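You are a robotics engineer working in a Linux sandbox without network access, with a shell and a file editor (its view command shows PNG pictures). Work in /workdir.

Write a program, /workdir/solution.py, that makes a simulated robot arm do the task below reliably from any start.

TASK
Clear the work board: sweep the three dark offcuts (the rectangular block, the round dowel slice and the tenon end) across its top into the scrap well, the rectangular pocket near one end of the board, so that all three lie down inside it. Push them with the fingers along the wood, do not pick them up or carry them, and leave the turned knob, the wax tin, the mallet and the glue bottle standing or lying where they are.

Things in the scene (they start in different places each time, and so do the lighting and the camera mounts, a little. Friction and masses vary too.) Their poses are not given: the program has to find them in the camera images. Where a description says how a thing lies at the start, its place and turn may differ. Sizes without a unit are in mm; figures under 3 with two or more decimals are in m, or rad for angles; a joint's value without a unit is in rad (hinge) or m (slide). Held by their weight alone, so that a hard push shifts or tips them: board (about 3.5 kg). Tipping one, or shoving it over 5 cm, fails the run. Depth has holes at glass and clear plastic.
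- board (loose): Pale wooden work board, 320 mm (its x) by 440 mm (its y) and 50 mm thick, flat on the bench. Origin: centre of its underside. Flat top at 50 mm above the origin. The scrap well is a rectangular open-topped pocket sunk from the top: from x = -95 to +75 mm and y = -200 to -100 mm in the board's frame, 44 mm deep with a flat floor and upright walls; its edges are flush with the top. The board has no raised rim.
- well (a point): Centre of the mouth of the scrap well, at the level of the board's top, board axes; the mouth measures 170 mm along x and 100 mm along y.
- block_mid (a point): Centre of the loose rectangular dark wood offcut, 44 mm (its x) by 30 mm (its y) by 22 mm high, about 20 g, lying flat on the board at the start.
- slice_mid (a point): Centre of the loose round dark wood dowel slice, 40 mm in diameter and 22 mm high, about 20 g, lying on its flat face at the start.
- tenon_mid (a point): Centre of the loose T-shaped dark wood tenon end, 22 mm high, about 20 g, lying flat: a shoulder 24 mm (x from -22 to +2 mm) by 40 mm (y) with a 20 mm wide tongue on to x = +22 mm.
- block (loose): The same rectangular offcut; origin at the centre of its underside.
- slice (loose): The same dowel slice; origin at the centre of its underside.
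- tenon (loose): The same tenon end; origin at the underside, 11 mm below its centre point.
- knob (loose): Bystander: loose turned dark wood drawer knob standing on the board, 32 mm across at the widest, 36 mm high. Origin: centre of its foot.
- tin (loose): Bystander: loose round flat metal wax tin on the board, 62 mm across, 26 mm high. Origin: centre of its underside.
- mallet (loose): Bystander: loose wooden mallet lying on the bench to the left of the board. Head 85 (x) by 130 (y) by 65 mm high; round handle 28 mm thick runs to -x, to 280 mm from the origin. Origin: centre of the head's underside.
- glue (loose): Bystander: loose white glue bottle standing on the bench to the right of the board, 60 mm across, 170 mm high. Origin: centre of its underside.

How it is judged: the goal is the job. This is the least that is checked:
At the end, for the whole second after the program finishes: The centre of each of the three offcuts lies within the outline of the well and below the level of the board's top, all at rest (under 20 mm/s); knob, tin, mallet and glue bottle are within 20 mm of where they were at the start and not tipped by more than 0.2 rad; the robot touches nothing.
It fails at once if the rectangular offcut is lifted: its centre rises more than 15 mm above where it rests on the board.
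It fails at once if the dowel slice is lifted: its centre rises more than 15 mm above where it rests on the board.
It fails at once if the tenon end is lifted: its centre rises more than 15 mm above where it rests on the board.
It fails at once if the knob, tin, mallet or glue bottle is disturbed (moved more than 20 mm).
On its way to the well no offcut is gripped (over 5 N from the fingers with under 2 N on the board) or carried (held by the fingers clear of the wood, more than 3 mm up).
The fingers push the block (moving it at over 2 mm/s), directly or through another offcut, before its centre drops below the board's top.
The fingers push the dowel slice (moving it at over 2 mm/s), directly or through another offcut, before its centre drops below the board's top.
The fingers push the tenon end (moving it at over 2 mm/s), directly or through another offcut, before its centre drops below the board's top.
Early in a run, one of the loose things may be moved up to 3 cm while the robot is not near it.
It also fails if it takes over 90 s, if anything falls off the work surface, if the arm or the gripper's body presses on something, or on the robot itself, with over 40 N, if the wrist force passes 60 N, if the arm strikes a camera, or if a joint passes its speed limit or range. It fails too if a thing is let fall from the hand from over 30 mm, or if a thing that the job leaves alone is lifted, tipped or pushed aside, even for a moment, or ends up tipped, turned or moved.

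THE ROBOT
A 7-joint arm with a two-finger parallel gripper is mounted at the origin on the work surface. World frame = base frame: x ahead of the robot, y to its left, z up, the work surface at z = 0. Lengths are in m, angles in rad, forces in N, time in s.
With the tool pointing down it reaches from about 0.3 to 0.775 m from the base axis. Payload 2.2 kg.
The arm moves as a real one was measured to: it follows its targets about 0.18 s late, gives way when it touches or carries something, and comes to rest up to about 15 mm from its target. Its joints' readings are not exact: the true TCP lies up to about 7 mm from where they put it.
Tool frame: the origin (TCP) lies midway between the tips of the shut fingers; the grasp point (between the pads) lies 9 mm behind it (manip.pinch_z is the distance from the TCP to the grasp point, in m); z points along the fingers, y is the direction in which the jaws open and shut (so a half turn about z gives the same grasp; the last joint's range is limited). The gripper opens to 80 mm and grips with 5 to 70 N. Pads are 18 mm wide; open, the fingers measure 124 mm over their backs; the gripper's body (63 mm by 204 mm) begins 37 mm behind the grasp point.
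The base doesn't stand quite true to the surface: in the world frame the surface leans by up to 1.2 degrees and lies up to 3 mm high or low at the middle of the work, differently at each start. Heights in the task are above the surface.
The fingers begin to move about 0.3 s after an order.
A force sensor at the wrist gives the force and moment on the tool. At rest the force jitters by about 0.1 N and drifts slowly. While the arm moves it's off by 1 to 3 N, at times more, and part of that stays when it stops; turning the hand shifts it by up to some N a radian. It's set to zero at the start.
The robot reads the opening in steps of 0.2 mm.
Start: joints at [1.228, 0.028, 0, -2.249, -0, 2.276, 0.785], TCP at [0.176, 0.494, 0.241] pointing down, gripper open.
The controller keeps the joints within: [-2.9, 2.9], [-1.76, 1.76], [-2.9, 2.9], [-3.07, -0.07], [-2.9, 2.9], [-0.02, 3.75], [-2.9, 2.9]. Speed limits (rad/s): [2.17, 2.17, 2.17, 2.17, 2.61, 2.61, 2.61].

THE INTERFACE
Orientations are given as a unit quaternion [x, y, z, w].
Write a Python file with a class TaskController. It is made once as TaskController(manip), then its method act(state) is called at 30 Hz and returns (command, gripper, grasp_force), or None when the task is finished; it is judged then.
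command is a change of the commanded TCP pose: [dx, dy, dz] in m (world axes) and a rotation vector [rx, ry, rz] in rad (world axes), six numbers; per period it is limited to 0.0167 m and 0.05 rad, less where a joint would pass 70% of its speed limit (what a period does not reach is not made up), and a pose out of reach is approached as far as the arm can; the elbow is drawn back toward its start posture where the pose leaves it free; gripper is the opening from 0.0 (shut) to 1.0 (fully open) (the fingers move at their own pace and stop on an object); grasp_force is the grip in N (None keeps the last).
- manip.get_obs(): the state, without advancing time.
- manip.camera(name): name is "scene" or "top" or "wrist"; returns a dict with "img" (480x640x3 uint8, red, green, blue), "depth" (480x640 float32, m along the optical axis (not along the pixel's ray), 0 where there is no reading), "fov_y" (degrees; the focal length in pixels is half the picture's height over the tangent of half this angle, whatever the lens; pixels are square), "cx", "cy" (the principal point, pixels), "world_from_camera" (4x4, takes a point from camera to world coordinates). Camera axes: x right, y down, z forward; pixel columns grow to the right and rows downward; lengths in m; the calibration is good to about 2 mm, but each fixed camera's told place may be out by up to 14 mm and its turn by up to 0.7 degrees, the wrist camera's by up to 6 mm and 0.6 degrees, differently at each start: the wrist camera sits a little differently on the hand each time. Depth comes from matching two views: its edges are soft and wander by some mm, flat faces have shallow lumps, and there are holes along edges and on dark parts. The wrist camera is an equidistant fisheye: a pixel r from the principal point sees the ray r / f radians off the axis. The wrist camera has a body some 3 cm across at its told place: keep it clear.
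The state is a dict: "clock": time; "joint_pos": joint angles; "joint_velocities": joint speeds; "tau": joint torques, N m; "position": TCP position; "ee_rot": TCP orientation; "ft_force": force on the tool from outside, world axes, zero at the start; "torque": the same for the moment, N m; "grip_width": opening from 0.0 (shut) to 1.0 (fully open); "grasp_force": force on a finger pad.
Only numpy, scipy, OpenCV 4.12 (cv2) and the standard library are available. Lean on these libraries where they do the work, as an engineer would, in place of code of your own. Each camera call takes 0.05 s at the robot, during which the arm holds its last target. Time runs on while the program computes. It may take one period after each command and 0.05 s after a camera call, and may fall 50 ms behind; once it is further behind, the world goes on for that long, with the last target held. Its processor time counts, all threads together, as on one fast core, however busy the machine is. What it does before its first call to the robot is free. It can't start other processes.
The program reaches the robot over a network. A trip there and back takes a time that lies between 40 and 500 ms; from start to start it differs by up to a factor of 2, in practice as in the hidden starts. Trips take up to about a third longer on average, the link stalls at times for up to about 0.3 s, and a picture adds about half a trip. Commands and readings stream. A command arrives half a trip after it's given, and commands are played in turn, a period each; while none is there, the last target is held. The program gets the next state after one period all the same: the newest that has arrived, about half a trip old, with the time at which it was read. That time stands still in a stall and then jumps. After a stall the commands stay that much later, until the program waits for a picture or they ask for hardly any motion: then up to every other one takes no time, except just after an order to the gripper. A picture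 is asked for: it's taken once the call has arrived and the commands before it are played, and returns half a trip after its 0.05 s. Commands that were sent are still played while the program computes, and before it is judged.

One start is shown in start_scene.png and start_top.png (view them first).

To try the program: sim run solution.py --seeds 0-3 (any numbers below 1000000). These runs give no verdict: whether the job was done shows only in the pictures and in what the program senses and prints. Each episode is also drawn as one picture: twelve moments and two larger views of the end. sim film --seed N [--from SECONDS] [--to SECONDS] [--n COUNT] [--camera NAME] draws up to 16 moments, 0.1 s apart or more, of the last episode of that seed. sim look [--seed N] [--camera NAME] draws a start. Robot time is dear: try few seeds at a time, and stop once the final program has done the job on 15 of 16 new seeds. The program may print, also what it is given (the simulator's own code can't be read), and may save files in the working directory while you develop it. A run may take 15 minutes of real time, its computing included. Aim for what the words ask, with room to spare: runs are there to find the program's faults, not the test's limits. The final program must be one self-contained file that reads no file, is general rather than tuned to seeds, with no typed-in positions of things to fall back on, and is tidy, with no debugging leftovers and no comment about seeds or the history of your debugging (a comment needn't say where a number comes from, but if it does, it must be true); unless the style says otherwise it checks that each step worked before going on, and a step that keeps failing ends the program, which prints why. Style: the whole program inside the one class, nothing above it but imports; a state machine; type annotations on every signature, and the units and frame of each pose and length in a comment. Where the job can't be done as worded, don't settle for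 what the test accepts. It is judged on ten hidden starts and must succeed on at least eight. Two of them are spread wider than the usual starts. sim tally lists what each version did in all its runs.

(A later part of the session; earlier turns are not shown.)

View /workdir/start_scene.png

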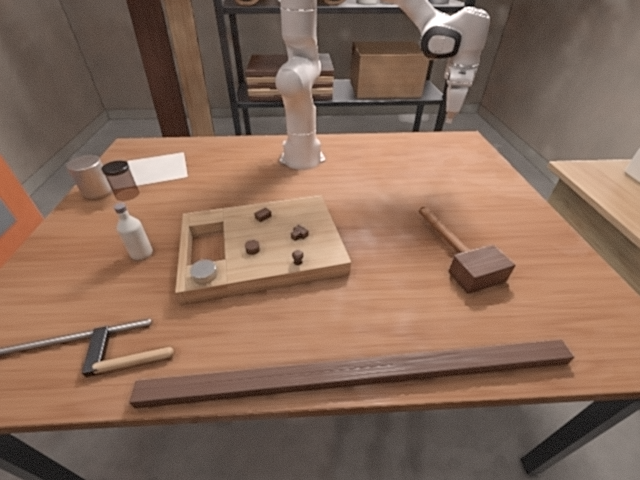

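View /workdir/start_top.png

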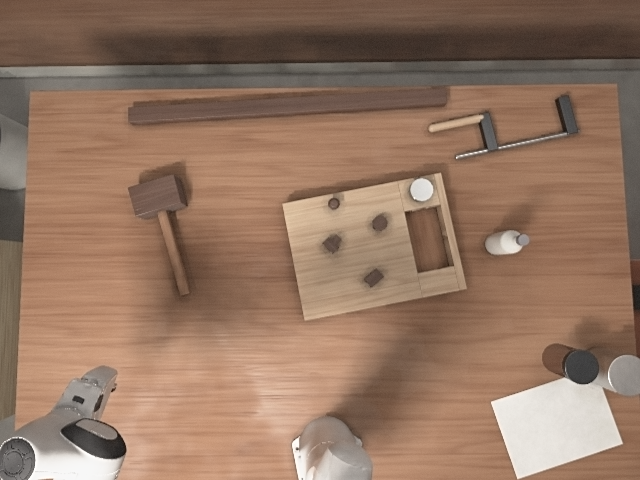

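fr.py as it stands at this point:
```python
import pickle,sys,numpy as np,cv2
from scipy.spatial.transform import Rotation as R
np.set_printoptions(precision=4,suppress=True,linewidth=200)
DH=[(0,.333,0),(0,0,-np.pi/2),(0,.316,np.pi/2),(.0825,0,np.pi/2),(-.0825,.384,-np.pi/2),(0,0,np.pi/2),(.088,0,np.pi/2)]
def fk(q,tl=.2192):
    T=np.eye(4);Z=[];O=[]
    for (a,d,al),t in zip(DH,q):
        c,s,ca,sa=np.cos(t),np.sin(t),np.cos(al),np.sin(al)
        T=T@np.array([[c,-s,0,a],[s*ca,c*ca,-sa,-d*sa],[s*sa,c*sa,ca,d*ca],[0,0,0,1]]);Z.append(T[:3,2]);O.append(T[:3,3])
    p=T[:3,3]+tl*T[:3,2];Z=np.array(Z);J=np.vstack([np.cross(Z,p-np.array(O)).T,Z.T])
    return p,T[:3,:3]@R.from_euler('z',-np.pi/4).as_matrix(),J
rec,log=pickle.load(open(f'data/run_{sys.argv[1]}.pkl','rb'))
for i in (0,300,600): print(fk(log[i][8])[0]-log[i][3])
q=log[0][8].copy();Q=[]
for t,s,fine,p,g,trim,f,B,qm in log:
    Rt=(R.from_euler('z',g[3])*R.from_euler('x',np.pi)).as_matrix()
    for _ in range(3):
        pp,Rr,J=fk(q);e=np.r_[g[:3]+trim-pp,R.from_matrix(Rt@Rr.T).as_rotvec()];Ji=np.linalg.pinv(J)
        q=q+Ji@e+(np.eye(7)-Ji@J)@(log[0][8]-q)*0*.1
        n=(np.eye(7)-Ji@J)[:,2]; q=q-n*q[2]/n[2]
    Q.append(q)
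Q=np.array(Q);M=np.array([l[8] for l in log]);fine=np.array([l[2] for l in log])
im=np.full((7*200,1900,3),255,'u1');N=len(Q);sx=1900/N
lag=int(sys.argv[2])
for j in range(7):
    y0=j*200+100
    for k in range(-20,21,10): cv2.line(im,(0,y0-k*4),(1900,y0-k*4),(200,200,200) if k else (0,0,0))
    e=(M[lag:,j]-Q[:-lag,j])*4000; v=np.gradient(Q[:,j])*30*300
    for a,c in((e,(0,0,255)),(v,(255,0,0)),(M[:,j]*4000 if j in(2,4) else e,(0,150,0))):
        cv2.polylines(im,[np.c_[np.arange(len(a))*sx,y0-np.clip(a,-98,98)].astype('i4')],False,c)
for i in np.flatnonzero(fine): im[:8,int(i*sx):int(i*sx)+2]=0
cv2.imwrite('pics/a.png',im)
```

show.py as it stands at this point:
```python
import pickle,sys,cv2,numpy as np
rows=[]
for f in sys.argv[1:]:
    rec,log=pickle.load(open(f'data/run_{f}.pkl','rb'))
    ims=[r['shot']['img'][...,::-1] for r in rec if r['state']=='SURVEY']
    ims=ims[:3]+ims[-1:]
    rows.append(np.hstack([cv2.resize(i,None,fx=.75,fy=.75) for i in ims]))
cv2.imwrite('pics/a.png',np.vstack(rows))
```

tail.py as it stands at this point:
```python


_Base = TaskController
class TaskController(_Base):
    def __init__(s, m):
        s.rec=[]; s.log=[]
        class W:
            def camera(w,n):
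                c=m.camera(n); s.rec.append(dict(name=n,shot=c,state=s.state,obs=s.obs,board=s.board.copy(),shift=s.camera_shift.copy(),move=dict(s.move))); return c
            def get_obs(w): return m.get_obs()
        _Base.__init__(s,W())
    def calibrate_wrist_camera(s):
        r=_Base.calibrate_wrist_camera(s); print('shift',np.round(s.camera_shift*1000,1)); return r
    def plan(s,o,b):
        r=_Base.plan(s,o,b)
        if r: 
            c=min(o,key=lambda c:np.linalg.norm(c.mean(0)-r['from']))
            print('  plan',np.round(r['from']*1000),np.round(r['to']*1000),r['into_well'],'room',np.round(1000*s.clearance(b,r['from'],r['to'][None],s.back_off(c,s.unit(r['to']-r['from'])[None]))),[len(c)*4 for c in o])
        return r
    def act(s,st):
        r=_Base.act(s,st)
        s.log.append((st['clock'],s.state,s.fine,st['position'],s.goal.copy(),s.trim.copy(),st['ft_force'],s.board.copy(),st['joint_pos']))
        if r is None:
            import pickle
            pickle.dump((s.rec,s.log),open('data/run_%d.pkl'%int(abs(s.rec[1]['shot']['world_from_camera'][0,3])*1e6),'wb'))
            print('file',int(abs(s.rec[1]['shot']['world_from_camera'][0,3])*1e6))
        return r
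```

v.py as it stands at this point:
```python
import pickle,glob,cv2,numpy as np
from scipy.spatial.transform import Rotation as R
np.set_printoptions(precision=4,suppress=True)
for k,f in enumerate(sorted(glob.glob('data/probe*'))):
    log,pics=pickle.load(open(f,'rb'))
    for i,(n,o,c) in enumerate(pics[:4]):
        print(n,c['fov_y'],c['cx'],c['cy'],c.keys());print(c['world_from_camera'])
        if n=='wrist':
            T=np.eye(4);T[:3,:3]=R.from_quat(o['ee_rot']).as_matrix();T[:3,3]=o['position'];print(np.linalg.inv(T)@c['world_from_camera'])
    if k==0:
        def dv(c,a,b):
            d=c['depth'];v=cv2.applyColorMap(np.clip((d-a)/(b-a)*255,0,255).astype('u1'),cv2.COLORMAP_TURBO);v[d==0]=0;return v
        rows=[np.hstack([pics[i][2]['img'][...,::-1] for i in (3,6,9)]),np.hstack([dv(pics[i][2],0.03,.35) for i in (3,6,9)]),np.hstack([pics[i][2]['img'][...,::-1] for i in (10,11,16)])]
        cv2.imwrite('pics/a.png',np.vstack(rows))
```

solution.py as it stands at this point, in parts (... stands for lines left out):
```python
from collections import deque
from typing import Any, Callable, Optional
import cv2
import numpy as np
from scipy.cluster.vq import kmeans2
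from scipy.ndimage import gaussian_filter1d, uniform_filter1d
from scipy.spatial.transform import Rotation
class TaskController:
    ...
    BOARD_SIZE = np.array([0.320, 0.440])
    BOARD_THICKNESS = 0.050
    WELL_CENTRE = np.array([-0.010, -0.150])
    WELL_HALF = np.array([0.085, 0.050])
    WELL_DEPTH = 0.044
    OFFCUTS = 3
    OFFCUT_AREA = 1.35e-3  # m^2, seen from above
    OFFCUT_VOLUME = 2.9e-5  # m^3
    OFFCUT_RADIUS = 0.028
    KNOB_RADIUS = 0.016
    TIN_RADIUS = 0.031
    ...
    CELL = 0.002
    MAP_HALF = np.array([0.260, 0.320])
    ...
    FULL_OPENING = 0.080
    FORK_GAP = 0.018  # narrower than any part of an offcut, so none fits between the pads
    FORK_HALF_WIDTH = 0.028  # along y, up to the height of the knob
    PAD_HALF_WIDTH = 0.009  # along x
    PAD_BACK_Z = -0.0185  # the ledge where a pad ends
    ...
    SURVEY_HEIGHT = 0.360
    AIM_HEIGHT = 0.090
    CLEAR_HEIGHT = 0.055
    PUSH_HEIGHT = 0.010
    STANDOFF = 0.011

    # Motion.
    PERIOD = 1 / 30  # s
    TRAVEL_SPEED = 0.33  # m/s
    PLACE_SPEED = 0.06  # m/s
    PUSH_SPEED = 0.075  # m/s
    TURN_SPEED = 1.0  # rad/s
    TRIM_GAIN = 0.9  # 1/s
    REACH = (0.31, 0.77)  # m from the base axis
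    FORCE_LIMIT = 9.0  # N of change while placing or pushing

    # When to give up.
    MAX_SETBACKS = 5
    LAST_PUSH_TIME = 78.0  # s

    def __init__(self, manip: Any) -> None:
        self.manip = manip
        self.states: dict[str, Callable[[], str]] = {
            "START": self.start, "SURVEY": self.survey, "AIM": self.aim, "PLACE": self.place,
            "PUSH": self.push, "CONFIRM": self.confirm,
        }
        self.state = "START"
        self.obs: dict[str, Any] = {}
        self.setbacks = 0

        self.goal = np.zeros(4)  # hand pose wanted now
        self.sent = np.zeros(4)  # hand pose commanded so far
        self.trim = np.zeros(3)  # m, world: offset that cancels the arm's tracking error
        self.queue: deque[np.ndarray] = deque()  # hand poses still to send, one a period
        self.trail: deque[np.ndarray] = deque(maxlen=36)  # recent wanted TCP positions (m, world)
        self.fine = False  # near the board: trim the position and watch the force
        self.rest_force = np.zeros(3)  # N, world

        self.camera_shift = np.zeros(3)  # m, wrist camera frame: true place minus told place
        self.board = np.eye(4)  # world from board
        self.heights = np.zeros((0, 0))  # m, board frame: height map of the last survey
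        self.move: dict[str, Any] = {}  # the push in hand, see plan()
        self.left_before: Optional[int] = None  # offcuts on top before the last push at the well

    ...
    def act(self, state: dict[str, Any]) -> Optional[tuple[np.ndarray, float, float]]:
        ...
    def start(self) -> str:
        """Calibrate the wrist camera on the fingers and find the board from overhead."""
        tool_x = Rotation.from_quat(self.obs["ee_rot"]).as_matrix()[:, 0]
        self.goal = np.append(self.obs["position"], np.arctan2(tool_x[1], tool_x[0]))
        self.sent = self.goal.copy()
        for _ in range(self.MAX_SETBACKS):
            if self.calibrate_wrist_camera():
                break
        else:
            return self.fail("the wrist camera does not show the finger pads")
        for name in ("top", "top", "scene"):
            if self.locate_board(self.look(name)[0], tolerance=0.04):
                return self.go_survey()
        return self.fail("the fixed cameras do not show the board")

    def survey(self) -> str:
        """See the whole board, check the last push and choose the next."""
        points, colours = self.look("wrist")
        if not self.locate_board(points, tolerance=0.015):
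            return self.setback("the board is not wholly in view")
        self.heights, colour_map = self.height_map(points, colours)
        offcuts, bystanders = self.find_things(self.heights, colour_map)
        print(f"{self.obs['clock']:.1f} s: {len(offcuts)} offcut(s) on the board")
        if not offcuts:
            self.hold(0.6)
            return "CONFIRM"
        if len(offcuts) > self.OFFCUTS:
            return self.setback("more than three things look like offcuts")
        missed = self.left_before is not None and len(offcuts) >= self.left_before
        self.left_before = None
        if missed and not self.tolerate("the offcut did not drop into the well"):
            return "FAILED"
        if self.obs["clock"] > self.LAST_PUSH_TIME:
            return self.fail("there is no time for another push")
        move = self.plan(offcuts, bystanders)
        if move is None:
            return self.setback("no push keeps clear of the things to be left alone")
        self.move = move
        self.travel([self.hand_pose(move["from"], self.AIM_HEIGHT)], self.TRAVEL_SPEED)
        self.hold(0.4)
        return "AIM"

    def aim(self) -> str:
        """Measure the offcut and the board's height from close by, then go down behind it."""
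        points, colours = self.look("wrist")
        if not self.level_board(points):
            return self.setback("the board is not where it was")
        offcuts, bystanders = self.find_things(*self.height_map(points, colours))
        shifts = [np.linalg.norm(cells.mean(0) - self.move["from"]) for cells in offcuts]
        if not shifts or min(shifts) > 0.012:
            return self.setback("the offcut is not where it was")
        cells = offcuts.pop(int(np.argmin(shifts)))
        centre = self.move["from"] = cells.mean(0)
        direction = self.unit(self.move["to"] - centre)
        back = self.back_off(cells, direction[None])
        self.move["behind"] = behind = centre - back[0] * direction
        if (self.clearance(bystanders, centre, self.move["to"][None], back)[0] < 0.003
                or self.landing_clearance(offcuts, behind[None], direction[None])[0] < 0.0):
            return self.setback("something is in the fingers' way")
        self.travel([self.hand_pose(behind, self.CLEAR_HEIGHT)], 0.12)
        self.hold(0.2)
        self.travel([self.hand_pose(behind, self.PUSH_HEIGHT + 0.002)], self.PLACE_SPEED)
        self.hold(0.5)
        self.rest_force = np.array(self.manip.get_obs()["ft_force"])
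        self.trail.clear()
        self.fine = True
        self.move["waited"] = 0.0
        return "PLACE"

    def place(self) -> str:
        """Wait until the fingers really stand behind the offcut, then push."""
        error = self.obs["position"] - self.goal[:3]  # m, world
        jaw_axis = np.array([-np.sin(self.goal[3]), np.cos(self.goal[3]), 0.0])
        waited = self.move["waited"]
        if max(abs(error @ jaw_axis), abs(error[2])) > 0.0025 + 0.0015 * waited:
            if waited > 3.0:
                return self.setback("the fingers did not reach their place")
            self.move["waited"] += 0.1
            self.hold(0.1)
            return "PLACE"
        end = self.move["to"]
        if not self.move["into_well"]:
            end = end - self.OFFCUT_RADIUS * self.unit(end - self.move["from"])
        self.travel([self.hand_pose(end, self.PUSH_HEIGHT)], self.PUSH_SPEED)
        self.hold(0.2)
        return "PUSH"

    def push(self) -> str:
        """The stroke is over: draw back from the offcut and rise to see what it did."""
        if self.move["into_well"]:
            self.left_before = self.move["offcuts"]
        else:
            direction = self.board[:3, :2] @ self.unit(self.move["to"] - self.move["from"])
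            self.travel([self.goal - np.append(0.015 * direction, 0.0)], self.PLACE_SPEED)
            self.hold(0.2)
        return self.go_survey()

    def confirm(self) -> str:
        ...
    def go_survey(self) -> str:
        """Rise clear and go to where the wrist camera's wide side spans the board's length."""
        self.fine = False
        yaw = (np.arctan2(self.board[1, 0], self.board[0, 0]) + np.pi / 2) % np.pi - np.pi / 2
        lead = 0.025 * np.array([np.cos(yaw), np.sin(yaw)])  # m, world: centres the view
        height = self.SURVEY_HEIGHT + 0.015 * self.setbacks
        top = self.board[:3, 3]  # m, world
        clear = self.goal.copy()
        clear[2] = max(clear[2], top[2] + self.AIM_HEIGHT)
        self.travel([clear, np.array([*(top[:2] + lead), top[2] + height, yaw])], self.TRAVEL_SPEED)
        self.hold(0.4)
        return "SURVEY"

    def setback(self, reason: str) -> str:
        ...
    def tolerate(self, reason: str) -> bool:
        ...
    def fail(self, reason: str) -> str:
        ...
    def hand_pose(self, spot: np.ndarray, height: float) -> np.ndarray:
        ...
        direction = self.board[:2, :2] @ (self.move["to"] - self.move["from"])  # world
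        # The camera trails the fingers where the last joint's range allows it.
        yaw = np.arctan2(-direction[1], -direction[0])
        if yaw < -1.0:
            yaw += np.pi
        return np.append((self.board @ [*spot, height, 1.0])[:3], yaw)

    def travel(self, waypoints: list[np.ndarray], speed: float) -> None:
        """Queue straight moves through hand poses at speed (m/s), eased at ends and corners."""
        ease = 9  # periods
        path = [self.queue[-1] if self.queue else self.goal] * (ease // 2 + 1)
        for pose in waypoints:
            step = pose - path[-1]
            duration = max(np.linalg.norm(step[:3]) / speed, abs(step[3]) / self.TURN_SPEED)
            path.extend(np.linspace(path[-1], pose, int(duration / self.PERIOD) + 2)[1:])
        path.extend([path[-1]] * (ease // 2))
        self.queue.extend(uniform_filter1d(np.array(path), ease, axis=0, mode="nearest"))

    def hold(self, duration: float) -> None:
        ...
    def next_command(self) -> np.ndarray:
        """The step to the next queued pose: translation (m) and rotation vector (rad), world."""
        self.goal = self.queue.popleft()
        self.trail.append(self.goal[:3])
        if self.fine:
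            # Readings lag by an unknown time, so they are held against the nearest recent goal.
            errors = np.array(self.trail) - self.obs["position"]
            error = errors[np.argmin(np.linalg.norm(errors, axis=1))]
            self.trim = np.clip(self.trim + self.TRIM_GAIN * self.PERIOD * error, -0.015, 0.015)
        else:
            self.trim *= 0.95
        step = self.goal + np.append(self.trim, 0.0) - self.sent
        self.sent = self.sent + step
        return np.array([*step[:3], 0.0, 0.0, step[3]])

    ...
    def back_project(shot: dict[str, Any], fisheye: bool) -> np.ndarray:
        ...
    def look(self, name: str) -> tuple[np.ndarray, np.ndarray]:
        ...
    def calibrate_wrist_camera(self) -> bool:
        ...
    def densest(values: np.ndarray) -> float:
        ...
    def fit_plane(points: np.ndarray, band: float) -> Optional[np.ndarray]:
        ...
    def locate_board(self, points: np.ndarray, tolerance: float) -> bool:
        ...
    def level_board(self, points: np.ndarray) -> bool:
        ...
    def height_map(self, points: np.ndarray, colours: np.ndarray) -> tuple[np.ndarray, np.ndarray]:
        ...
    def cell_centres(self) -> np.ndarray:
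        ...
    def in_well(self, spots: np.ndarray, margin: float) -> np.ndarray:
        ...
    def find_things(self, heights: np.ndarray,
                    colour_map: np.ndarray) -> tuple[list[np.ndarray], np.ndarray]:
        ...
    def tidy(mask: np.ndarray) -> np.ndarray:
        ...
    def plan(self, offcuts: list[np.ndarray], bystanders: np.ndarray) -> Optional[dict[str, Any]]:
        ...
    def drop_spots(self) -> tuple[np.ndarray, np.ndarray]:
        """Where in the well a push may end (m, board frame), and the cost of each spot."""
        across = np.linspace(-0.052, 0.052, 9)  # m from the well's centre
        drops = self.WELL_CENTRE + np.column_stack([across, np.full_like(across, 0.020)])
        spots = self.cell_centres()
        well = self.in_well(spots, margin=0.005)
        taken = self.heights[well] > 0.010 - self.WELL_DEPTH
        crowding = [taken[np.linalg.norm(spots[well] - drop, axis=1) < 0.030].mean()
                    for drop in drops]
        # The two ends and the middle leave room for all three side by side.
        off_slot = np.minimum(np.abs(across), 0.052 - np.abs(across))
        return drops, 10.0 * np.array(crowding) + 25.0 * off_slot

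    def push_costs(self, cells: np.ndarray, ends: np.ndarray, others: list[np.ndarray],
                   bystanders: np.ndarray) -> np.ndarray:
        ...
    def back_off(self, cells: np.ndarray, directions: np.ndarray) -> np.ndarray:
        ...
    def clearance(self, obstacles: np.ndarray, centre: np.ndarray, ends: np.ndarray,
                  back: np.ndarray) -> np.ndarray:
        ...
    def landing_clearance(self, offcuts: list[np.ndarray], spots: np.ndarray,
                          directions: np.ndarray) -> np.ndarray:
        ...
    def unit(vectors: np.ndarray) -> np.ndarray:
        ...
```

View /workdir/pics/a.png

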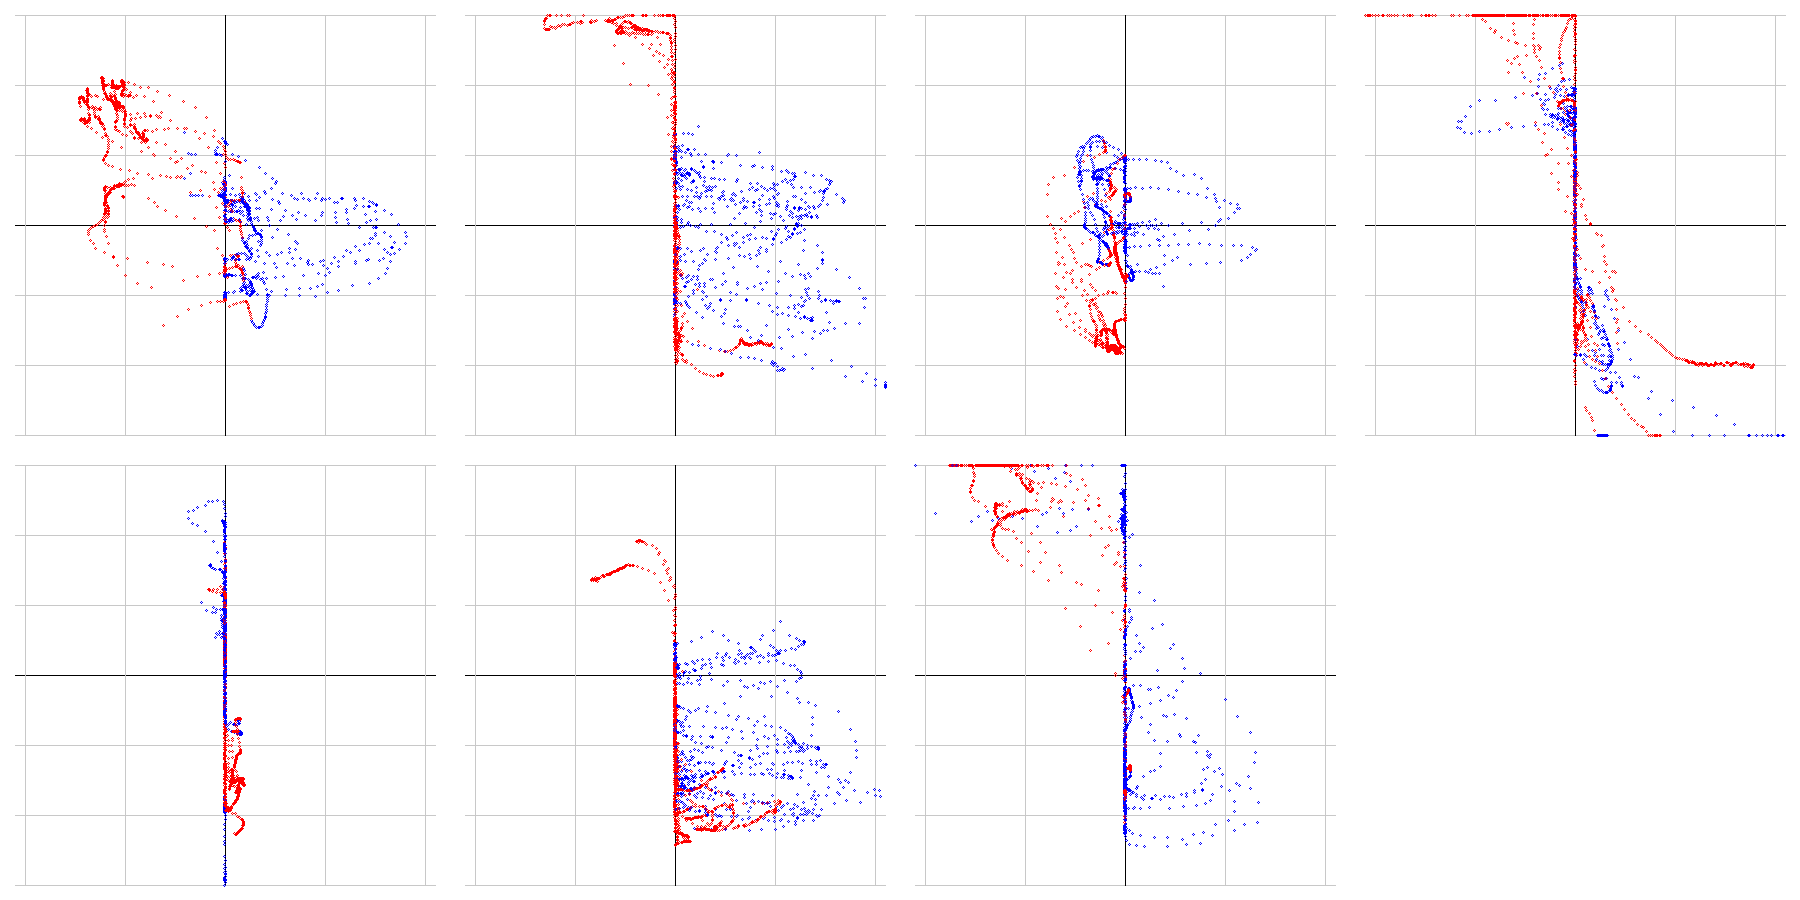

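```bash
cd /workdir; cat > fr3.py <<'E'
exec(open('fr.py').read().split('rec,log')[0])
from scipy.optimize import least_squares
def ik(log,kap):
    q0=np.array([1.228,0.028,0,-2.249,0,2.276,0.785]);q=log[0][8].copy();Q=[]
    for l in log:
        g,trim=l[4],l[5];Rt=(R.from_euler('z',g[3])*R.from_euler('x',np.pi)).as_matrix()
        for it in range(2):
            pp,Rr,J=fk(q);e=np.r_[g[:3]+trim-pp,R.from_matrix(Rt@Rr.T).as_rotvec()];Ji=np.linalg.pinv(J)
            q=q+Ji@e+(it==0)*kap*(np.eye(7)-Ji@J)@(q0-q)
        Q.append(q)
    return np.array(Q)
rec,log=pickle.load(open(f'data/run_{sys.argv[1]}.pkl','rb'))
M=np.array([l[8] for l in log]);T=np.array([l[0] for l in log]);fine=np.array([l[2] for l in log])
print(M[::90,2])
for kap in (0,.01,.03,.1,.3):
    Q=ik(log,kap);print(kap,Q[::90,2],np.median(abs(Q[:-12,2]-M[12:,2])))
E
python3 fr3.py 478166
```

```text
[ 0.0001 -0.3672 -0.0625 -0.0275 -0.0417  0.0424  0.1195  0.011  -0.0616  0.0718  0.0806  0.0124 -0.0153]
0 [ 0.0001 -0.6208 -0.4354 -0.3877 -0.5536 -0.4825 -0.2851 -0.3073 -0.3955 -0.3608 -0.1938 -0.1947 -0.3102] 0.3454180715987707
0.01 [ 0.0001 -0.6175 -0.3761 -0.2185 -0.275  -0.407  -0.2423 -0.1903 -0.2762 -0.432  -0.2564 -0.1845 -0.3693] 0.2751621097165098
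0.03 [ 0.0001 -0.6185 -0.3187 -0.1424 -0.2555 -0.5499 -0.2324 -0.1491 -0.2663 -0.5913 -0.2365 -0.1466 -0.4804] 0.25270926933074317
0.1 [ 0.0001 -0.6232 -0.2695 -0.1267 -0.3302 -0.5839 -0.1869 -0.1518 -0.2578 -0.6365 -0.1983 -0.142  -0.6166] 0.23139229545008236
0.3 [ 0.0001 -0.6238 -0.2495 -0.1262 -0.4228 -0.5852 -0.1743 -0.1591 -0.2532 -0.636  -0.1906 -0.1432 -0.6501] 0.22281632067910745
```

```bash
cd /workdir; cat > fr3.py <<'E'
exec(open('fr.py').read().split('rec,log')[0])
from scipy.optimize import least_squares
def ik(log,kap,mode):
    q=log[0][8].copy();Q=[]
    for l in log:
        g,trim=l[4],l[5];Rt=(R.from_euler('z',g[3])*R.from_euler('x',np.pi)).as_matrix()
        for it in range(2):
            pp,Rr,J=fk(q);e=np.r_[g[:3]+trim-pp,R.from_matrix(Rt@Rr.T).as_rotvec()];Ji=np.linalg.pinv(J);n=(np.eye(7)-Ji@J)[:,2]
            q=q+Ji@e-(it==0)*kap*n*q[2]/(n[2] if mode else 1)
        Q.append(q)
    return np.array(Q)
D=[]
for f in sys.argv[1:]:
    rec,log=pickle.load(open(f'data/run_{f}.pkl','rb'))
    M=np.array([l[8] for l in log]);T=np.array([l[0] for l in log]);fine=np.array([l[2] for l in log])
    if not D:
        res={(k,m):np.mean(abs(ik(log,k,m)[:-12,2]-M[12:,2])) for k in (.02,.04,.07,.1,.15,.3) for m in (0,1)};print(res);kb=min(res,key=res.get)
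    Q=ik(log,*kb)
    for s in np.flatnonzero(fine[1:]&~fine[:-1])+1:
        n=np.argmin(fine[s:]);D.append((Q[s:s+n],M[s:s+n],T[s:s+n]-T[s],np.array([fk(m)[2][:3] for m in M[s:s+n]])))
def res(x,rep=False):
    c,tau,dl=x[:7],x[7:14],x[14:];out=[]
    for (Q,M,T,J),d in zip(D,dl):
        q=M[0].copy();S=[]
        for qc in Q:
            e=qc-q;q=q+np.sign(e)*np.maximum(abs(e)-c,0)*(1-np.exp(-1/30/tau));S.append(q)
        S=np.array(S);S=np.array([np.interp(T-d,np.arange(len(S))/30,s) for s in S.T]).T
        out.append((S-M).ravel())
        if rep: print(1000*abs(np.einsum('nij,nj->ni',J,S-M)).max(0),1000*(S-M).std(0))
    return np.concatenate(out)
r=least_squares(res,np.r_[[.02]*7,[.15]*7,[.25]*len(D)],loss='soft_l1',f_scale=.002,x_scale='jac',max_nfev=30);print(r.x[:7],r.x[7:14],r.x[14:]);res(r.x,True)
E
python3 fr3.py 478166 470562 464454
```

```text
{(0.02, 0): np.float64(0.017676702110132253), (0.02, 1): np.float64(0.02921366678542904), (0.04, 0): np.float64(0.024776694652117112), (0.04, 1): np.float64(0.05105585728639918), (0.07, 0): np.float64(0.04481339456769334), (0.07, 1): np.float64(0.06101519466208276), (0.1, 0): np.float64(0.053358827405332536), (0.1, 1): np.float64(0.06501921741605447), (0.15, 0): np.float64(0.060251783120567455), (0.15, 1): np.float64(0.06809469803042266), (0.3, 0): np.float64(0.0672413446252213), (0.3, 1): np.float64(0.07105529118780918)}
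[ 0.014   0.0176 -0.0095  0.0144  0.0287  0.0136  0.014 ] [0.3928 0.3483 0.103  0.5992 0.068  0.4247 0.5821] [0.3965 0.567  0.6939 0.5274 0.54   0.5608 0.4878 0.6201 0.7827]
[ 6.3425 16.3865 14.3075] [ 9.4732  7.157   8.2448  2.107   7.2874  8.2987 10.3941]
[ 6.9012 22.4005  7.2992] [ 8.7436  6.0735  8.8913  3.6773  4.5334 10.3974  6.8145]
[ 2.6842 19.3952  6.8277] [ 9.6983  5.8113  6.3074  5.6654  3.3349 11.1952 12.1049]
[11.7972 14.8212 16.7566] [ 8.6895 11.1393  6.8255  9.0233  0.0049  7.9643 10.2346]
[ 6.3406 21.0893  8.5069] [ 8.984   5.8917 10.8724  6.1485  1.6577  8.5394  7.5002]
[ 7.2528 20.6132 16.7463] [10.1016 10.0161  8.0001  3.4769  6.7253  5.9565  8.9486]
[ 6.3216 15.2169 14.7573] [ 6.488   6.8662  5.4142  1.7181  3.2153  9.3502 16.1886]
[ 9.0742 22.7434 13.7103] [12.3311  5.8363 12.1475  5.5913  9.0329  9.0613 12.5779]
[10.5255 24.2753 17.7492] [ 8.9237  9.13    9.2884 10.0762 11.3722 12.2432 22.1877]
/workdir/fr3.py:26: RuntimeWarning: overflow encountered in multiply
  e=qc-q;q=q+np.sign(e)*np.maximum(abs(e)-c,0)*(1-np.exp(-1/30/tau));S.append(q)
```

```bash
cd /workdir; cat > fr3.py <<'E'
exec(open('fr.py').read().split('rec,log')[0])
from scipy.optimize import least_squares
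def ik(log,M):
    q=log[0][8].copy();Q=[]
    for i,l in enumerate(log):
        g,trim=l[4],l[5];Rt=(R.from_euler('z',g[3])*R.from_euler('x',np.pi)).as_matrix()
        for it in range(3):
            pp,Rr,J=fk(q);e=np.r_[g[:3]+trim-pp,R.from_matrix(Rt@Rr.T).as_rotvec()];Ji=np.linalg.pinv(J);n=(np.eye(7)-Ji@J)[:,2]
            q=q+Ji@e-n*(q[2]-M[min(i+14,len(M)-1),2])/n[2]
        Q.append(q)
    return np.array(Q)
D=[];js=[0,1,3,5]
for f in sys.argv[1:]:
    rec,log=pickle.load(open(f'data/run_{f}.pkl','rb'))
    M=np.array([l[8] for l in log]);T=np.array([l[0] for l in log]);fine=np.array([l[2] for l in log])
    Q=ik(log,M)
    for s in np.flatnonzero(fine[1:]&~fine[:-1])+2:
        n=np.argmin(fine[s:]);t=T[s:s+n]-np.median(T[s:s+n]-np.arange(n)/30);D.append((Q[s:s+n,js],M[s:s+n,js],t))
def res(x,rep=False):
    c,tau,b,dl=x[:4],x[4:8],x[8:12],x[12:];out=[];ims=[]
    for (Q,M,T),d in zip(D,dl):
        q=M[0].copy();S=[]
        for qc in Q:
            e=qc-q+b;q=q+np.sign(e)*np.maximum(abs(e)-c,0)*(1-np.exp(-1/30/tau));S.append(q)
        S=np.array(S);S=np.array([np.interp(T-d,np.arange(len(S))/30,s) for s in S.T]).T
        out.append((S-M).ravel())
        if rep:
            print(1000*(S-M).std(0));im=np.full((1200,320,3),255,'u1')
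            for j in range(4):
                for a,t,col in((Q,np.arange(len(Q))/30+d,(255,0,0)),(M,T,(0,0,255)),(S,T,(0,160,0))):
                    cv2.polylines(im,[np.c_[t*40,150+300*j-(a[:,j]-M[:,j].mean())*(1300 if j else 400)].astype('i4')],False,col)
            ims.append(im)
    if rep: cv2.imwrite('pics/a.png',np.hstack(ims[:6]))
    return np.concatenate(out)
n=len(D);r=least_squares(res,np.r_[[.015]*4,[.1]*4,[0]*4,[.3]*n],bounds=(np.r_[[0]*4,[.01]*4,[-.02]*4,[0]*n],1),loss='soft_l1',f_scale=.001,x_scale='jac',max_nfev=40);print(r.x[:4],r.x[4:8],r.x[8:12],r.x[12:]);res(r.x,True)
E
python3 fr3.py 478166 470562 464454
```

View /workdir/pics/a.png

```text
[0.0057 0.0247 0.0173 0.0169] [0.0752 0.045  0.2538 0.1385] [ 0.0043  0.0074 -0.0016  0.0015] [0.3118 0.4723 0.4147 0.3833 0.3666 0.3499 0.3763 0.4454 0.4706]
[1.7517 4.4392 2.193  4.6221]
[ 6.4247  4.8133  5.9922 10.249 ]
[ 2.4632  2.3882  6.085  10.6179]
[ 2.1424 10.6628  5.3632  2.6807]
[0.8227 4.5246 7.7291 6.6874]
[1.5322 9.1239 1.4813 2.594 ]
[0.6942 5.796  1.3053 3.5772]
[1.5106 4.6095 5.9    6.3232]
[ 5.5269  3.7973 10.3418  8.0335]
```

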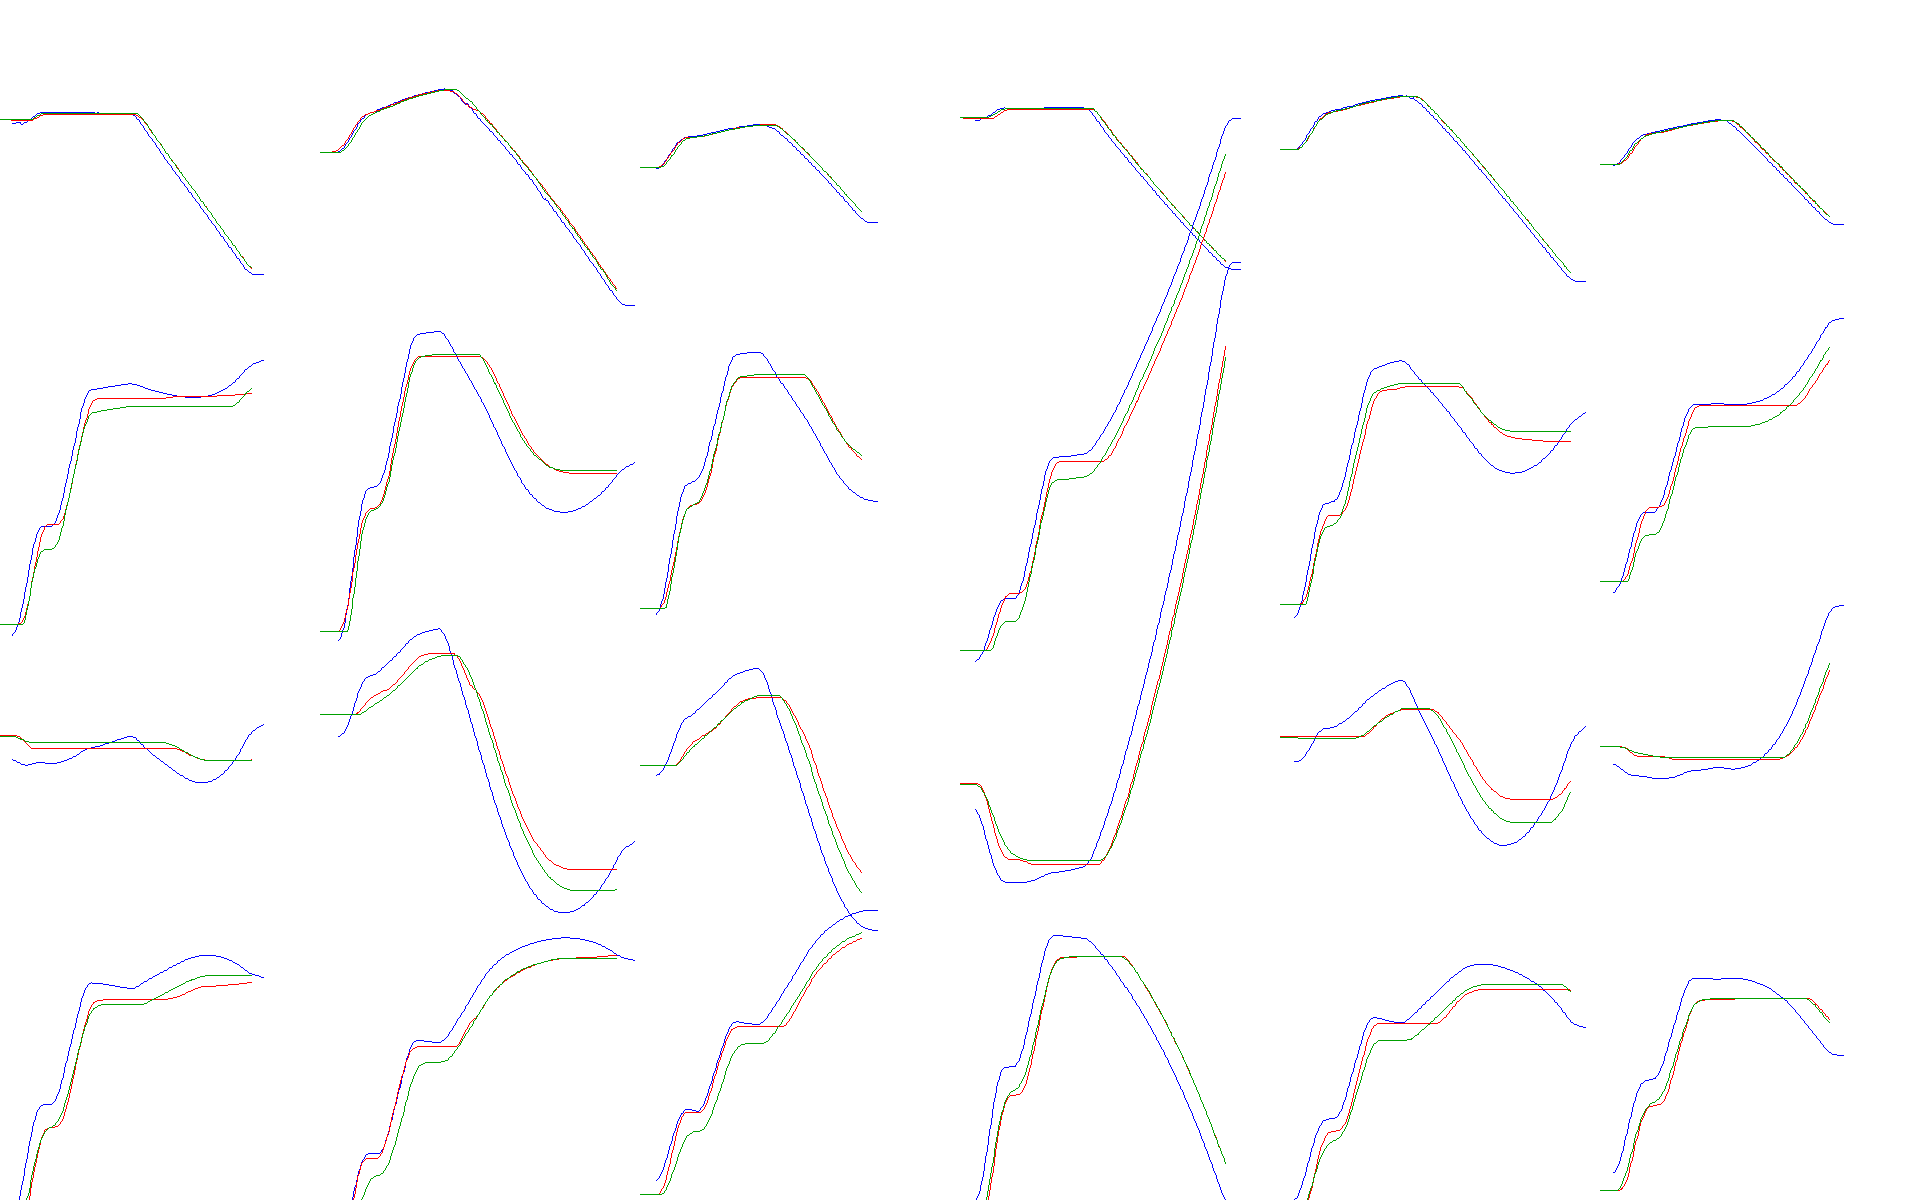

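```bash
cd /workdir; cat > fr4.py <<'E'
exec(open('fr3.py').read().split('D=[]')[0])
D=[];js=[0,1,3,5,6]
for f in sys.argv[1:]:
    rec,log=pickle.load(open(f'data/run_{f}.pkl','rb'))
    M=np.array([l[8] for l in log]);T=np.array([l[0] for l in log]);fine=np.array([l[2] for l in log])
    Q=ik(log,M)
    for s in np.flatnonzero(fine[1:]&~fine[:-1])+2:
        n=np.argmin(fine[s:]);t=T[s:s+n]-np.median(T[s:s+n]-np.arange(n)/30);D.append((Q[s:s+n,js],M[s:s+n,js],t,np.array([fk(m,.107)[2][:,js] for m in Q[s:s+n]]),np.array([fk(m)[2][:3,js] for m in M[s:s+n]])))
N=max(len(d[0]) for d in D);pad=lambda a:np.concatenate([a,np.repeat(a[-1:],N-len(a),0)])
QQ=np.array([pad(d[0]) for d in D]);JJ=np.array([pad(d[3]) for d in D]);Q0=np.array([d[1][0] for d in D])
def res(x,rep=False):
    F,kx,kr,ds,dl=x[:5],x[5],x[6],x[7],x[8:]
    K=np.diag([40,30,25,25,10.])+np.einsum('abij,i,abik->abjk',JJ,np.r_[[kx]*3,[kr]*3],JJ)
    Dm=ds*(np.diag([4,6,5,2,1.])+np.einsum('abij,i,abik->abjk',JJ,np.r_[[37]*3,[2]*3],JJ))*30+K/2
    q=Q0.copy();S=[];v=np.zeros_like(q)
    for k in range(N):
        t=np.einsum('ajk,ak->aj',K[:,k],QQ[:,k]-q);A=Dm[:,k]
        for it in range(6):
            for j in range(5):
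                r=t[:,j]-(A[:,j]*v).sum(1)+A[:,j,j]*v[:,j];v[:,j]=np.sign(r)*np.maximum(abs(r)-F[j],0)/A[:,j,j]
        q=q+v;S.append(q)
    SS=np.array(S);out=[]
    for i,((Q,M,T,_,J),d) in enumerate(zip(D,dl)):
        S=np.array([np.interp(T-d,np.arange(N)/30,s) for s in SS[:,i].T]).T;out.append((S-M)[:,:4].ravel());out.append(.3*(S-M)[:,4])
        if rep: print(1000*(S-M).std(0),1000*abs(np.einsum('nij,nj->ni',J,S-M)).max(0))
    return np.concatenate(out)
n=len(D);r=least_squares(res,np.r_[[.5]*5,500,15,1,[.3]*n],bounds=(0,5000),loss='soft_l1',f_scale=.001,x_scale='jac',max_nfev=25);print(r.x);res(r.x,True)
E
time python3 fr4.py 478166 470562 464454
```

```text
[  0.0055   0.7131   1.3371   0.3704   0.8677 421.5134  14.663    0.6789   0.3789   0.5456   0.4875   0.4444   0.4396   0.4234   0.4187   0.5264   0.5157]
[1.4121 1.6327 0.5863 1.6076 9.0649] [0.5983 2.4937 1.9233]
[8.1133 7.8166 4.1078 7.5108 7.9552] [ 5.4632 15.5614 11.9577]
[3.9812 5.4504 3.0871 4.6255 3.5299] [ 2.067  10.7009  8.1055]
[1.7315 1.5665 1.2465 0.6569 9.7327] [1.7341 2.8091 1.6869]
[2.4781 4.3354 3.764  1.3141 3.9378] [2.7562 5.9207 2.5562]
[1.2666 0.9001 1.3592 0.6328 5.462 ] [1.6376 3.1468 1.8263]
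[1.751  1.3271 1.0607 1.1289 7.4433] [1.6877 5.6289 2.1961]
[2.5356 1.4793 1.5686 1.4766 4.6188] [2.1926 5.9977 1.4646]
[4.9111 5.7525 6.5448 2.7103 5.425 ] [ 3.0201 13.3789  6.3733]

real	0m37.647s
user	0m43.400s
sys	0m0.159s
```

```bash
cd /workdir; python3 - <<'E'
s=open('solution.py').read()
def rep(a,b):
    global s
    assert s.count(a)==1,a
    s=s.replace(a,b)
rep('''    TURN_SPEED = 1.0  # rad/s
    TRIM_GAIN = 0.9  # 1/s
''','''    DROP_SPEED = 0.17  # m/s: brisk over the well's edge, so an offcut tends to roll over flat
    DROP_RUN = 0.125  # m: the end of the stroke that is made at DROP_SPEED
    TURN_SPEED = 1.0  # rad/s
    MAX_STEP = 0.016  # m a period
    TRIM_GAIN = 0.7  # 1/s
''')
rep('''    # When to give up.
''','''    # The arm: modified Denavit-Hartenberg rows (a in m, d in m, alpha in rad), and an
    # approximate model of how far joint friction holds it back from its targets.
    LINKS = ((0.0, 0.333, 0.0), (0.0, 0.0, -np.pi / 2), (0.0, 0.316, np.pi / 2),
             (0.0825, 0.0, np.pi / 2), (-0.0825, 0.384, -np.pi / 2), (0.0, 0.0, np.pi / 2),
             (0.088, 0.107, np.pi / 2))
    TOOL_LENGTH = 0.112  # m, flange to TCP
    JOINT_FRICTION = np.array([0.0, 0.70, 0.0, 1.25, 0.0, 0.35, 0.0])  # N m
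    JOINT_STIFFNESS = np.diag([40.0, 30.0, 50.0, 25.0, 35.0, 25.0, 10.0])  # N m/rad
    FLANGE_STIFFNESS = np.diag([420.0] * 3 + [15.0] * 3)  # N/m and N m/rad

    # When to give up.
''')
rep('''        self.sent = np.zeros(4)  # hand pose commanded so far
        self.trim = np.zeros(3)  # m, world: offset that cancels the arm's tracking error
''','''        self.sent_position = np.zeros(3)  # m, world: TCP position commanded so far
        self.sent_rotation = Rotation.identity()  # world from tool, commanded so far
        self.sliding = np.zeros(7)  # -1 to 1: the way each joint was last asked to turn
        self.trim = np.zeros(3)  # m, world: offset that cancels the remaining tracking error
''')
rep('''        tool_x = Rotation.from_quat(self.obs["ee_rot"]).as_matrix()[:, 0]
        self.goal = np.append(self.obs["position"], np.arctan2(tool_x[1], tool_x[0]))
        self.sent = self.goal.copy()
''','''        self.sent_position = np.array(self.obs["position"])
        self.sent_rotation = Rotation.from_quat(self.obs["ee_rot"])
        tool_x = self.sent_rotation.apply([1.0, 0.0, 0.0])
        self.goal = np.append(self.sent_position, np.arctan2(tool_x[1], tool_x[0]))
''')
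rep('self.travel([self.hand_pose(move["from"], self.AIM_HEIGHT)], self.TRAVEL_SPEED)','self.travel((self.hand_pose(move["from"], self.AIM_HEIGHT), self.TRAVEL_SPEED))')
rep('''        self.travel([self.hand_pose(behind, self.CLEAR_HEIGHT)], 0.12)
        self.hold(0.2)
        self.travel([self.hand_pose(behind, self.PUSH_HEIGHT + 0.002)], self.PLACE_SPEED)
''','''        self.travel((self.hand_pose(behind, self.CLEAR_HEIGHT), 2 * self.PLACE_SPEED))
        self.hold(0.2)
        self.travel((self.hand_pose(behind, self.PUSH_HEIGHT), self.PLACE_SPEED))
''')
rep('''        end = self.move["to"]
        if not self.move["into_well"]:
            end = end - self.OFFCUT_RADIUS * self.unit(end - self.move["from"])
        self.travel([self.hand_pose(end, self.PUSH_HEIGHT)], self.PUSH_SPEED)
''','''        behind, end = self.move["behind"], self.move["to"]  # m, board
        direction = self.unit(end - behind)
        if self.move["into_well"]:
            gentle = max(np.linalg.norm(end - behind) - self.DROP_RUN, self.STANDOFF + 0.008)
            legs = [(behind + gentle * direction, self.PUSH_SPEED), (end, self.DROP_SPEED)]
        else:
            legs = [(end - self.OFFCUT_RADIUS * direction, self.PUSH_SPEED)]
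        self.travel(*[(self.hand_pose(spot, self.PUSH_HEIGHT), speed) for spot, speed in legs])
''')
rep('self.travel([self.goal - np.append(0.015 * direction, 0.0)], self.PLACE_SPEED)','self.travel((self.goal - np.append(0.015 * direction, 0.0), self.PLACE_SPEED))')
rep('''        self.travel([clear, np.array([*(top[:2] + lead), top[2] + height, yaw])], self.TRAVEL_SPEED)
''','''        lookout = np.array([*(top[:2] + lead), top[2] + height, yaw])
        self.travel((clear, self.TRAVEL_SPEED / 2), (lookout, self.TRAVEL_SPEED))
''')
rep('''    def travel(self, waypoints: list[np.ndarray], speed: float) -> None:
        """Queue straight moves through hand poses at speed (m/s), eased at ends and corners."""''','''    def travel(self, *legs: tuple[np.ndarray, float]) -> None:
        """Queue straight moves, each to a hand pose at a speed (m/s), eased at ends and corners."""''')
rep("for pose in waypoints:","for pose, speed in legs:")
rep('''        self.goal = self.queue.popleft()
''','''        lead = self.friction_lead(self.queue[0] - self.goal)
        self.goal = self.queue.popleft()
''')
rep('''        step = self.goal + np.append(self.trim, 0.0) - self.sent
        self.sent = self.sent + step
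        return np.array([*step[:3], 0.0, 0.0, step[3]])
''','''        step = self.goal[:3] + self.trim + lead[:3] - self.sent_position
        step *= self.MAX_STEP / max(np.linalg.norm(step), self.MAX_STEP)
        rotation = Rotation.from_rotvec(lead[3:]) * Rotation.from_euler("xz", [np.pi, self.goal[3]])
        turn = (rotation * self.sent_rotation.inv()).as_rotvec()
        self.sent_position, self.sent_rotation = self.sent_position + step, rotation
        return np.concatenate([step, turn])

    def friction_lead(self, step: np.ndarray) -> np.ndarray:
        """How far the command must lead the TCP (m and rotation vector, world) for the arm's
        springs to overcome joint friction, given the coming change of hand pose."""
        flange = self.jacobian(0.0)
        tcp = self.jacobian(self.TOOL_LENGTH)
        turns = np.linalg.pinv(tcp) @ [*step[:3], 0.0, 0.0, step[3]]  # rad
        self.sliding = np.clip(self.sliding + np.clip(turns / 0.002, -0.3, 0.3), -1.0, 1.0)
        stiffness = self.JOINT_STIFFNESS + flange.T @ self.FLANGE_STIFFNESS @ flange
        return tcp @ np.linalg.solve(stiffness, self.JOINT_FRICTION * self.sliding)

    def jacobian(self, beyond_flange: float) -> np.ndarray:
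        """6 x 7 Jacobian (world) of the point that far (m) out along the tool's axis."""
        axes, origin = np.eye(3), np.zeros(3)
        pivots, origins = [], []
        for (a, d, alpha), angle in zip(self.LINKS, self.obs["joint_pos"]):
            origin = origin + axes @ [a, -d * np.sin(alpha), d * np.cos(alpha)]
            axes = axes @ Rotation.from_euler("XZ", [alpha, angle]).as_matrix()
            pivots.append(axes[:, 2])
            origins.append(origin)
        point = origin + beyond_flange * axes[:, 2]
        return np.hstack([np.cross(pivots, point - np.array(origins)), pivots]).T
''')
rep('''        crowding = [taken[np.linalg.norm(spots[well] - drop, axis=1) < 0.030].mean()
                    for drop in drops]
''','''        crowding = [taken[np.abs(spots[well][:, 0] - x) < 0.026].mean() for x in drops[:, 0]]
''')
rep("10.0 * np.array(crowding)","14.0 * np.array(crowding)")
open('solution.py','w').write(s)
t=open('tail.py').read()
t=t.replace("print('shift',np.round(s.camera_shift*1000,1))","c=s.rec[-1]['shot'];print('tool err',np.round(-1000*s.sent_rotation.inv().apply(c['world_from_camera'][:3,:3]@s.camera_shift),1))")
t=t.replace("            import pickle\n","""            import pickle
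            w=s.in_well(s.cell_centres(),.005);f=np.nan_to_num(s.heights[w]+.044);print('vol %.0f cm3, area over 27mm %d, max %.0f'%(f[f>.008].sum()*4,(f>.027).sum()*4,np.percentile(f,99.5)*1000))
            E=[]
            for (t,n,fine,p,g,tr,ft,B,q) in s.log:
                if fine and n=='PUSH': E.append([(p-g[:3])@[-np.sin(g[3]),np.cos(g[3]),0],(p-B[:3,3])@B[:3,2]])
            if E: print('lat/height min',np.round(np.min(E,0)*1000,1),'max',np.round(np.max(E,0)*1000,1))
""")
open('tail.py','w').write(t)
E
python3 -c "
exec(open('fr.py').read().split('rec,log')[0])
from solution import TaskController as T
t=T(None);q=np.array([.2,.3,.1,-2,.1,2.3,.5]);t.obs={'joint_pos':q};print(abs(t.jacobian(.1122)-fk(q)[2]).max())
import time;t0=time.time();[t.friction_lead(np.array([0,.002,0,0])) for _ in range(100)];print((time.time()-t0)*10,'ms')
print((R.from_euler('xz',[np.pi,.5]).inv()*R.from_euler('z',.5)*R.from_euler('x',np.pi)).magnitude())"
cat solution.py tail.py > dev.py; sim run dev.py --seeds 0,6,12
```

```text
3.3306690738754696e-16
0.6991314888000488 ms
2.5410600282395265e-32
seed 0: ran (40.67 s, 0.22 s of it while the program computed)
  peaks (forces smoothed over 0.04 s; joint_speed as a share of its limit): {'wrist_N': 1.92, 'joint_speed': 0.44}
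  printed:
    tool err [-2.8  2.4 -2.4]
    3.3 s: 3 offcut(s) on the board
      plan [-31.  40.] [ -10. -130.] True room [70.] [1412, 1488, 1460]
    14.5 s: 2 offcut(s) on the board
      plan [-99. 150.] [ -62. -130.] True room [122.] [1360, 1440]
    27.2 s: 1 offcut(s) on the board
      plan [61.  6.] [  42. -130.] True room [17.] [1464]
    37.8 s: 0 offcut(s) on the board
    38.9 s: done, the offcuts are in the well
    vol 108 cm3, area over 27mm 2332, max 46
    lat/height min [-3.  6.] max [ 5.1 12.2]
    file 478166
seed 6: ran (51.35 s, 0.18 s of it while the program computed)
  peaks (forces smoothed over 0.04 s; joint_speed as a share of its limit): {'wrist_N': 2.13, 'joint_speed': 0.45}
  printed:
    tool err [-0.4  1.9 -3.9]
    3.0 s: 3 offcut(s) on the board
      plan [-17. -11.] [ -10. -130.] True room [73.] [1748, 1432, 1384]
    13.3 s: 2 offcut(s) on the board
      plan [-75. 171.] [ -62. -130.] True room [124.] [1740, 1376]
    26.4 s: 1 offcut(s) on the board
      plan [81. 69.] [106.  26.] False room [19.] [1372]
    38.5 s: 1 offcut(s) on the board
      plan [110.  19.] [  42. -130.] True room [21.] [1312]
    48.5 s: 0 offcut(s) on the board
    49.6 s: done, the offcuts are in the well
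    vol 102 cm3, area over 27mm 880, max 31
    lat/height min [-4.   5.9] max [ 3.9 13.4]
    file 505464
seed 12: ran (39.33 s, 0.12 s of it while the program computed)
  peaks (forces smoothed over 0.04 s; joint_speed as a share of its limit): {'wrist_N': 1.83, 'joint_speed': 0.46}
  printed:
    tool err [ 2.2 -0.  -3.6]
    3.1 s: 3 offcut(s) on the board
      plan [  7. -61.] [ -10. -130.] True room [67.] [1732, 1492, 1320]
    12.6 s: 2 offcut(s) on the board
      plan [-114.  153.] [ -62. -130.] True room [127.] [1796, 1388]
    25.3 s: 1 offcut(s) on the board
      plan [109. 127.] [ -10. -130.] True room [16.] [1360]
    36.7 s: 0 offcut(s) on the board
    37.7 s: done, the offcuts are in the well
    vol 101 cm3, area over 27mm 808, max 46
    lat/height min [-2.8  6.5] max [ 1.7 14.7]
    file 453932
seed 0 drawn, picture: /workdir/pics/film_8_0.png
seed 6 drawn, picture: /workdir/pics/film_8_6.png
seed 12 drawn, picture: /workdir/pics/film_8_12.png
3 run
```

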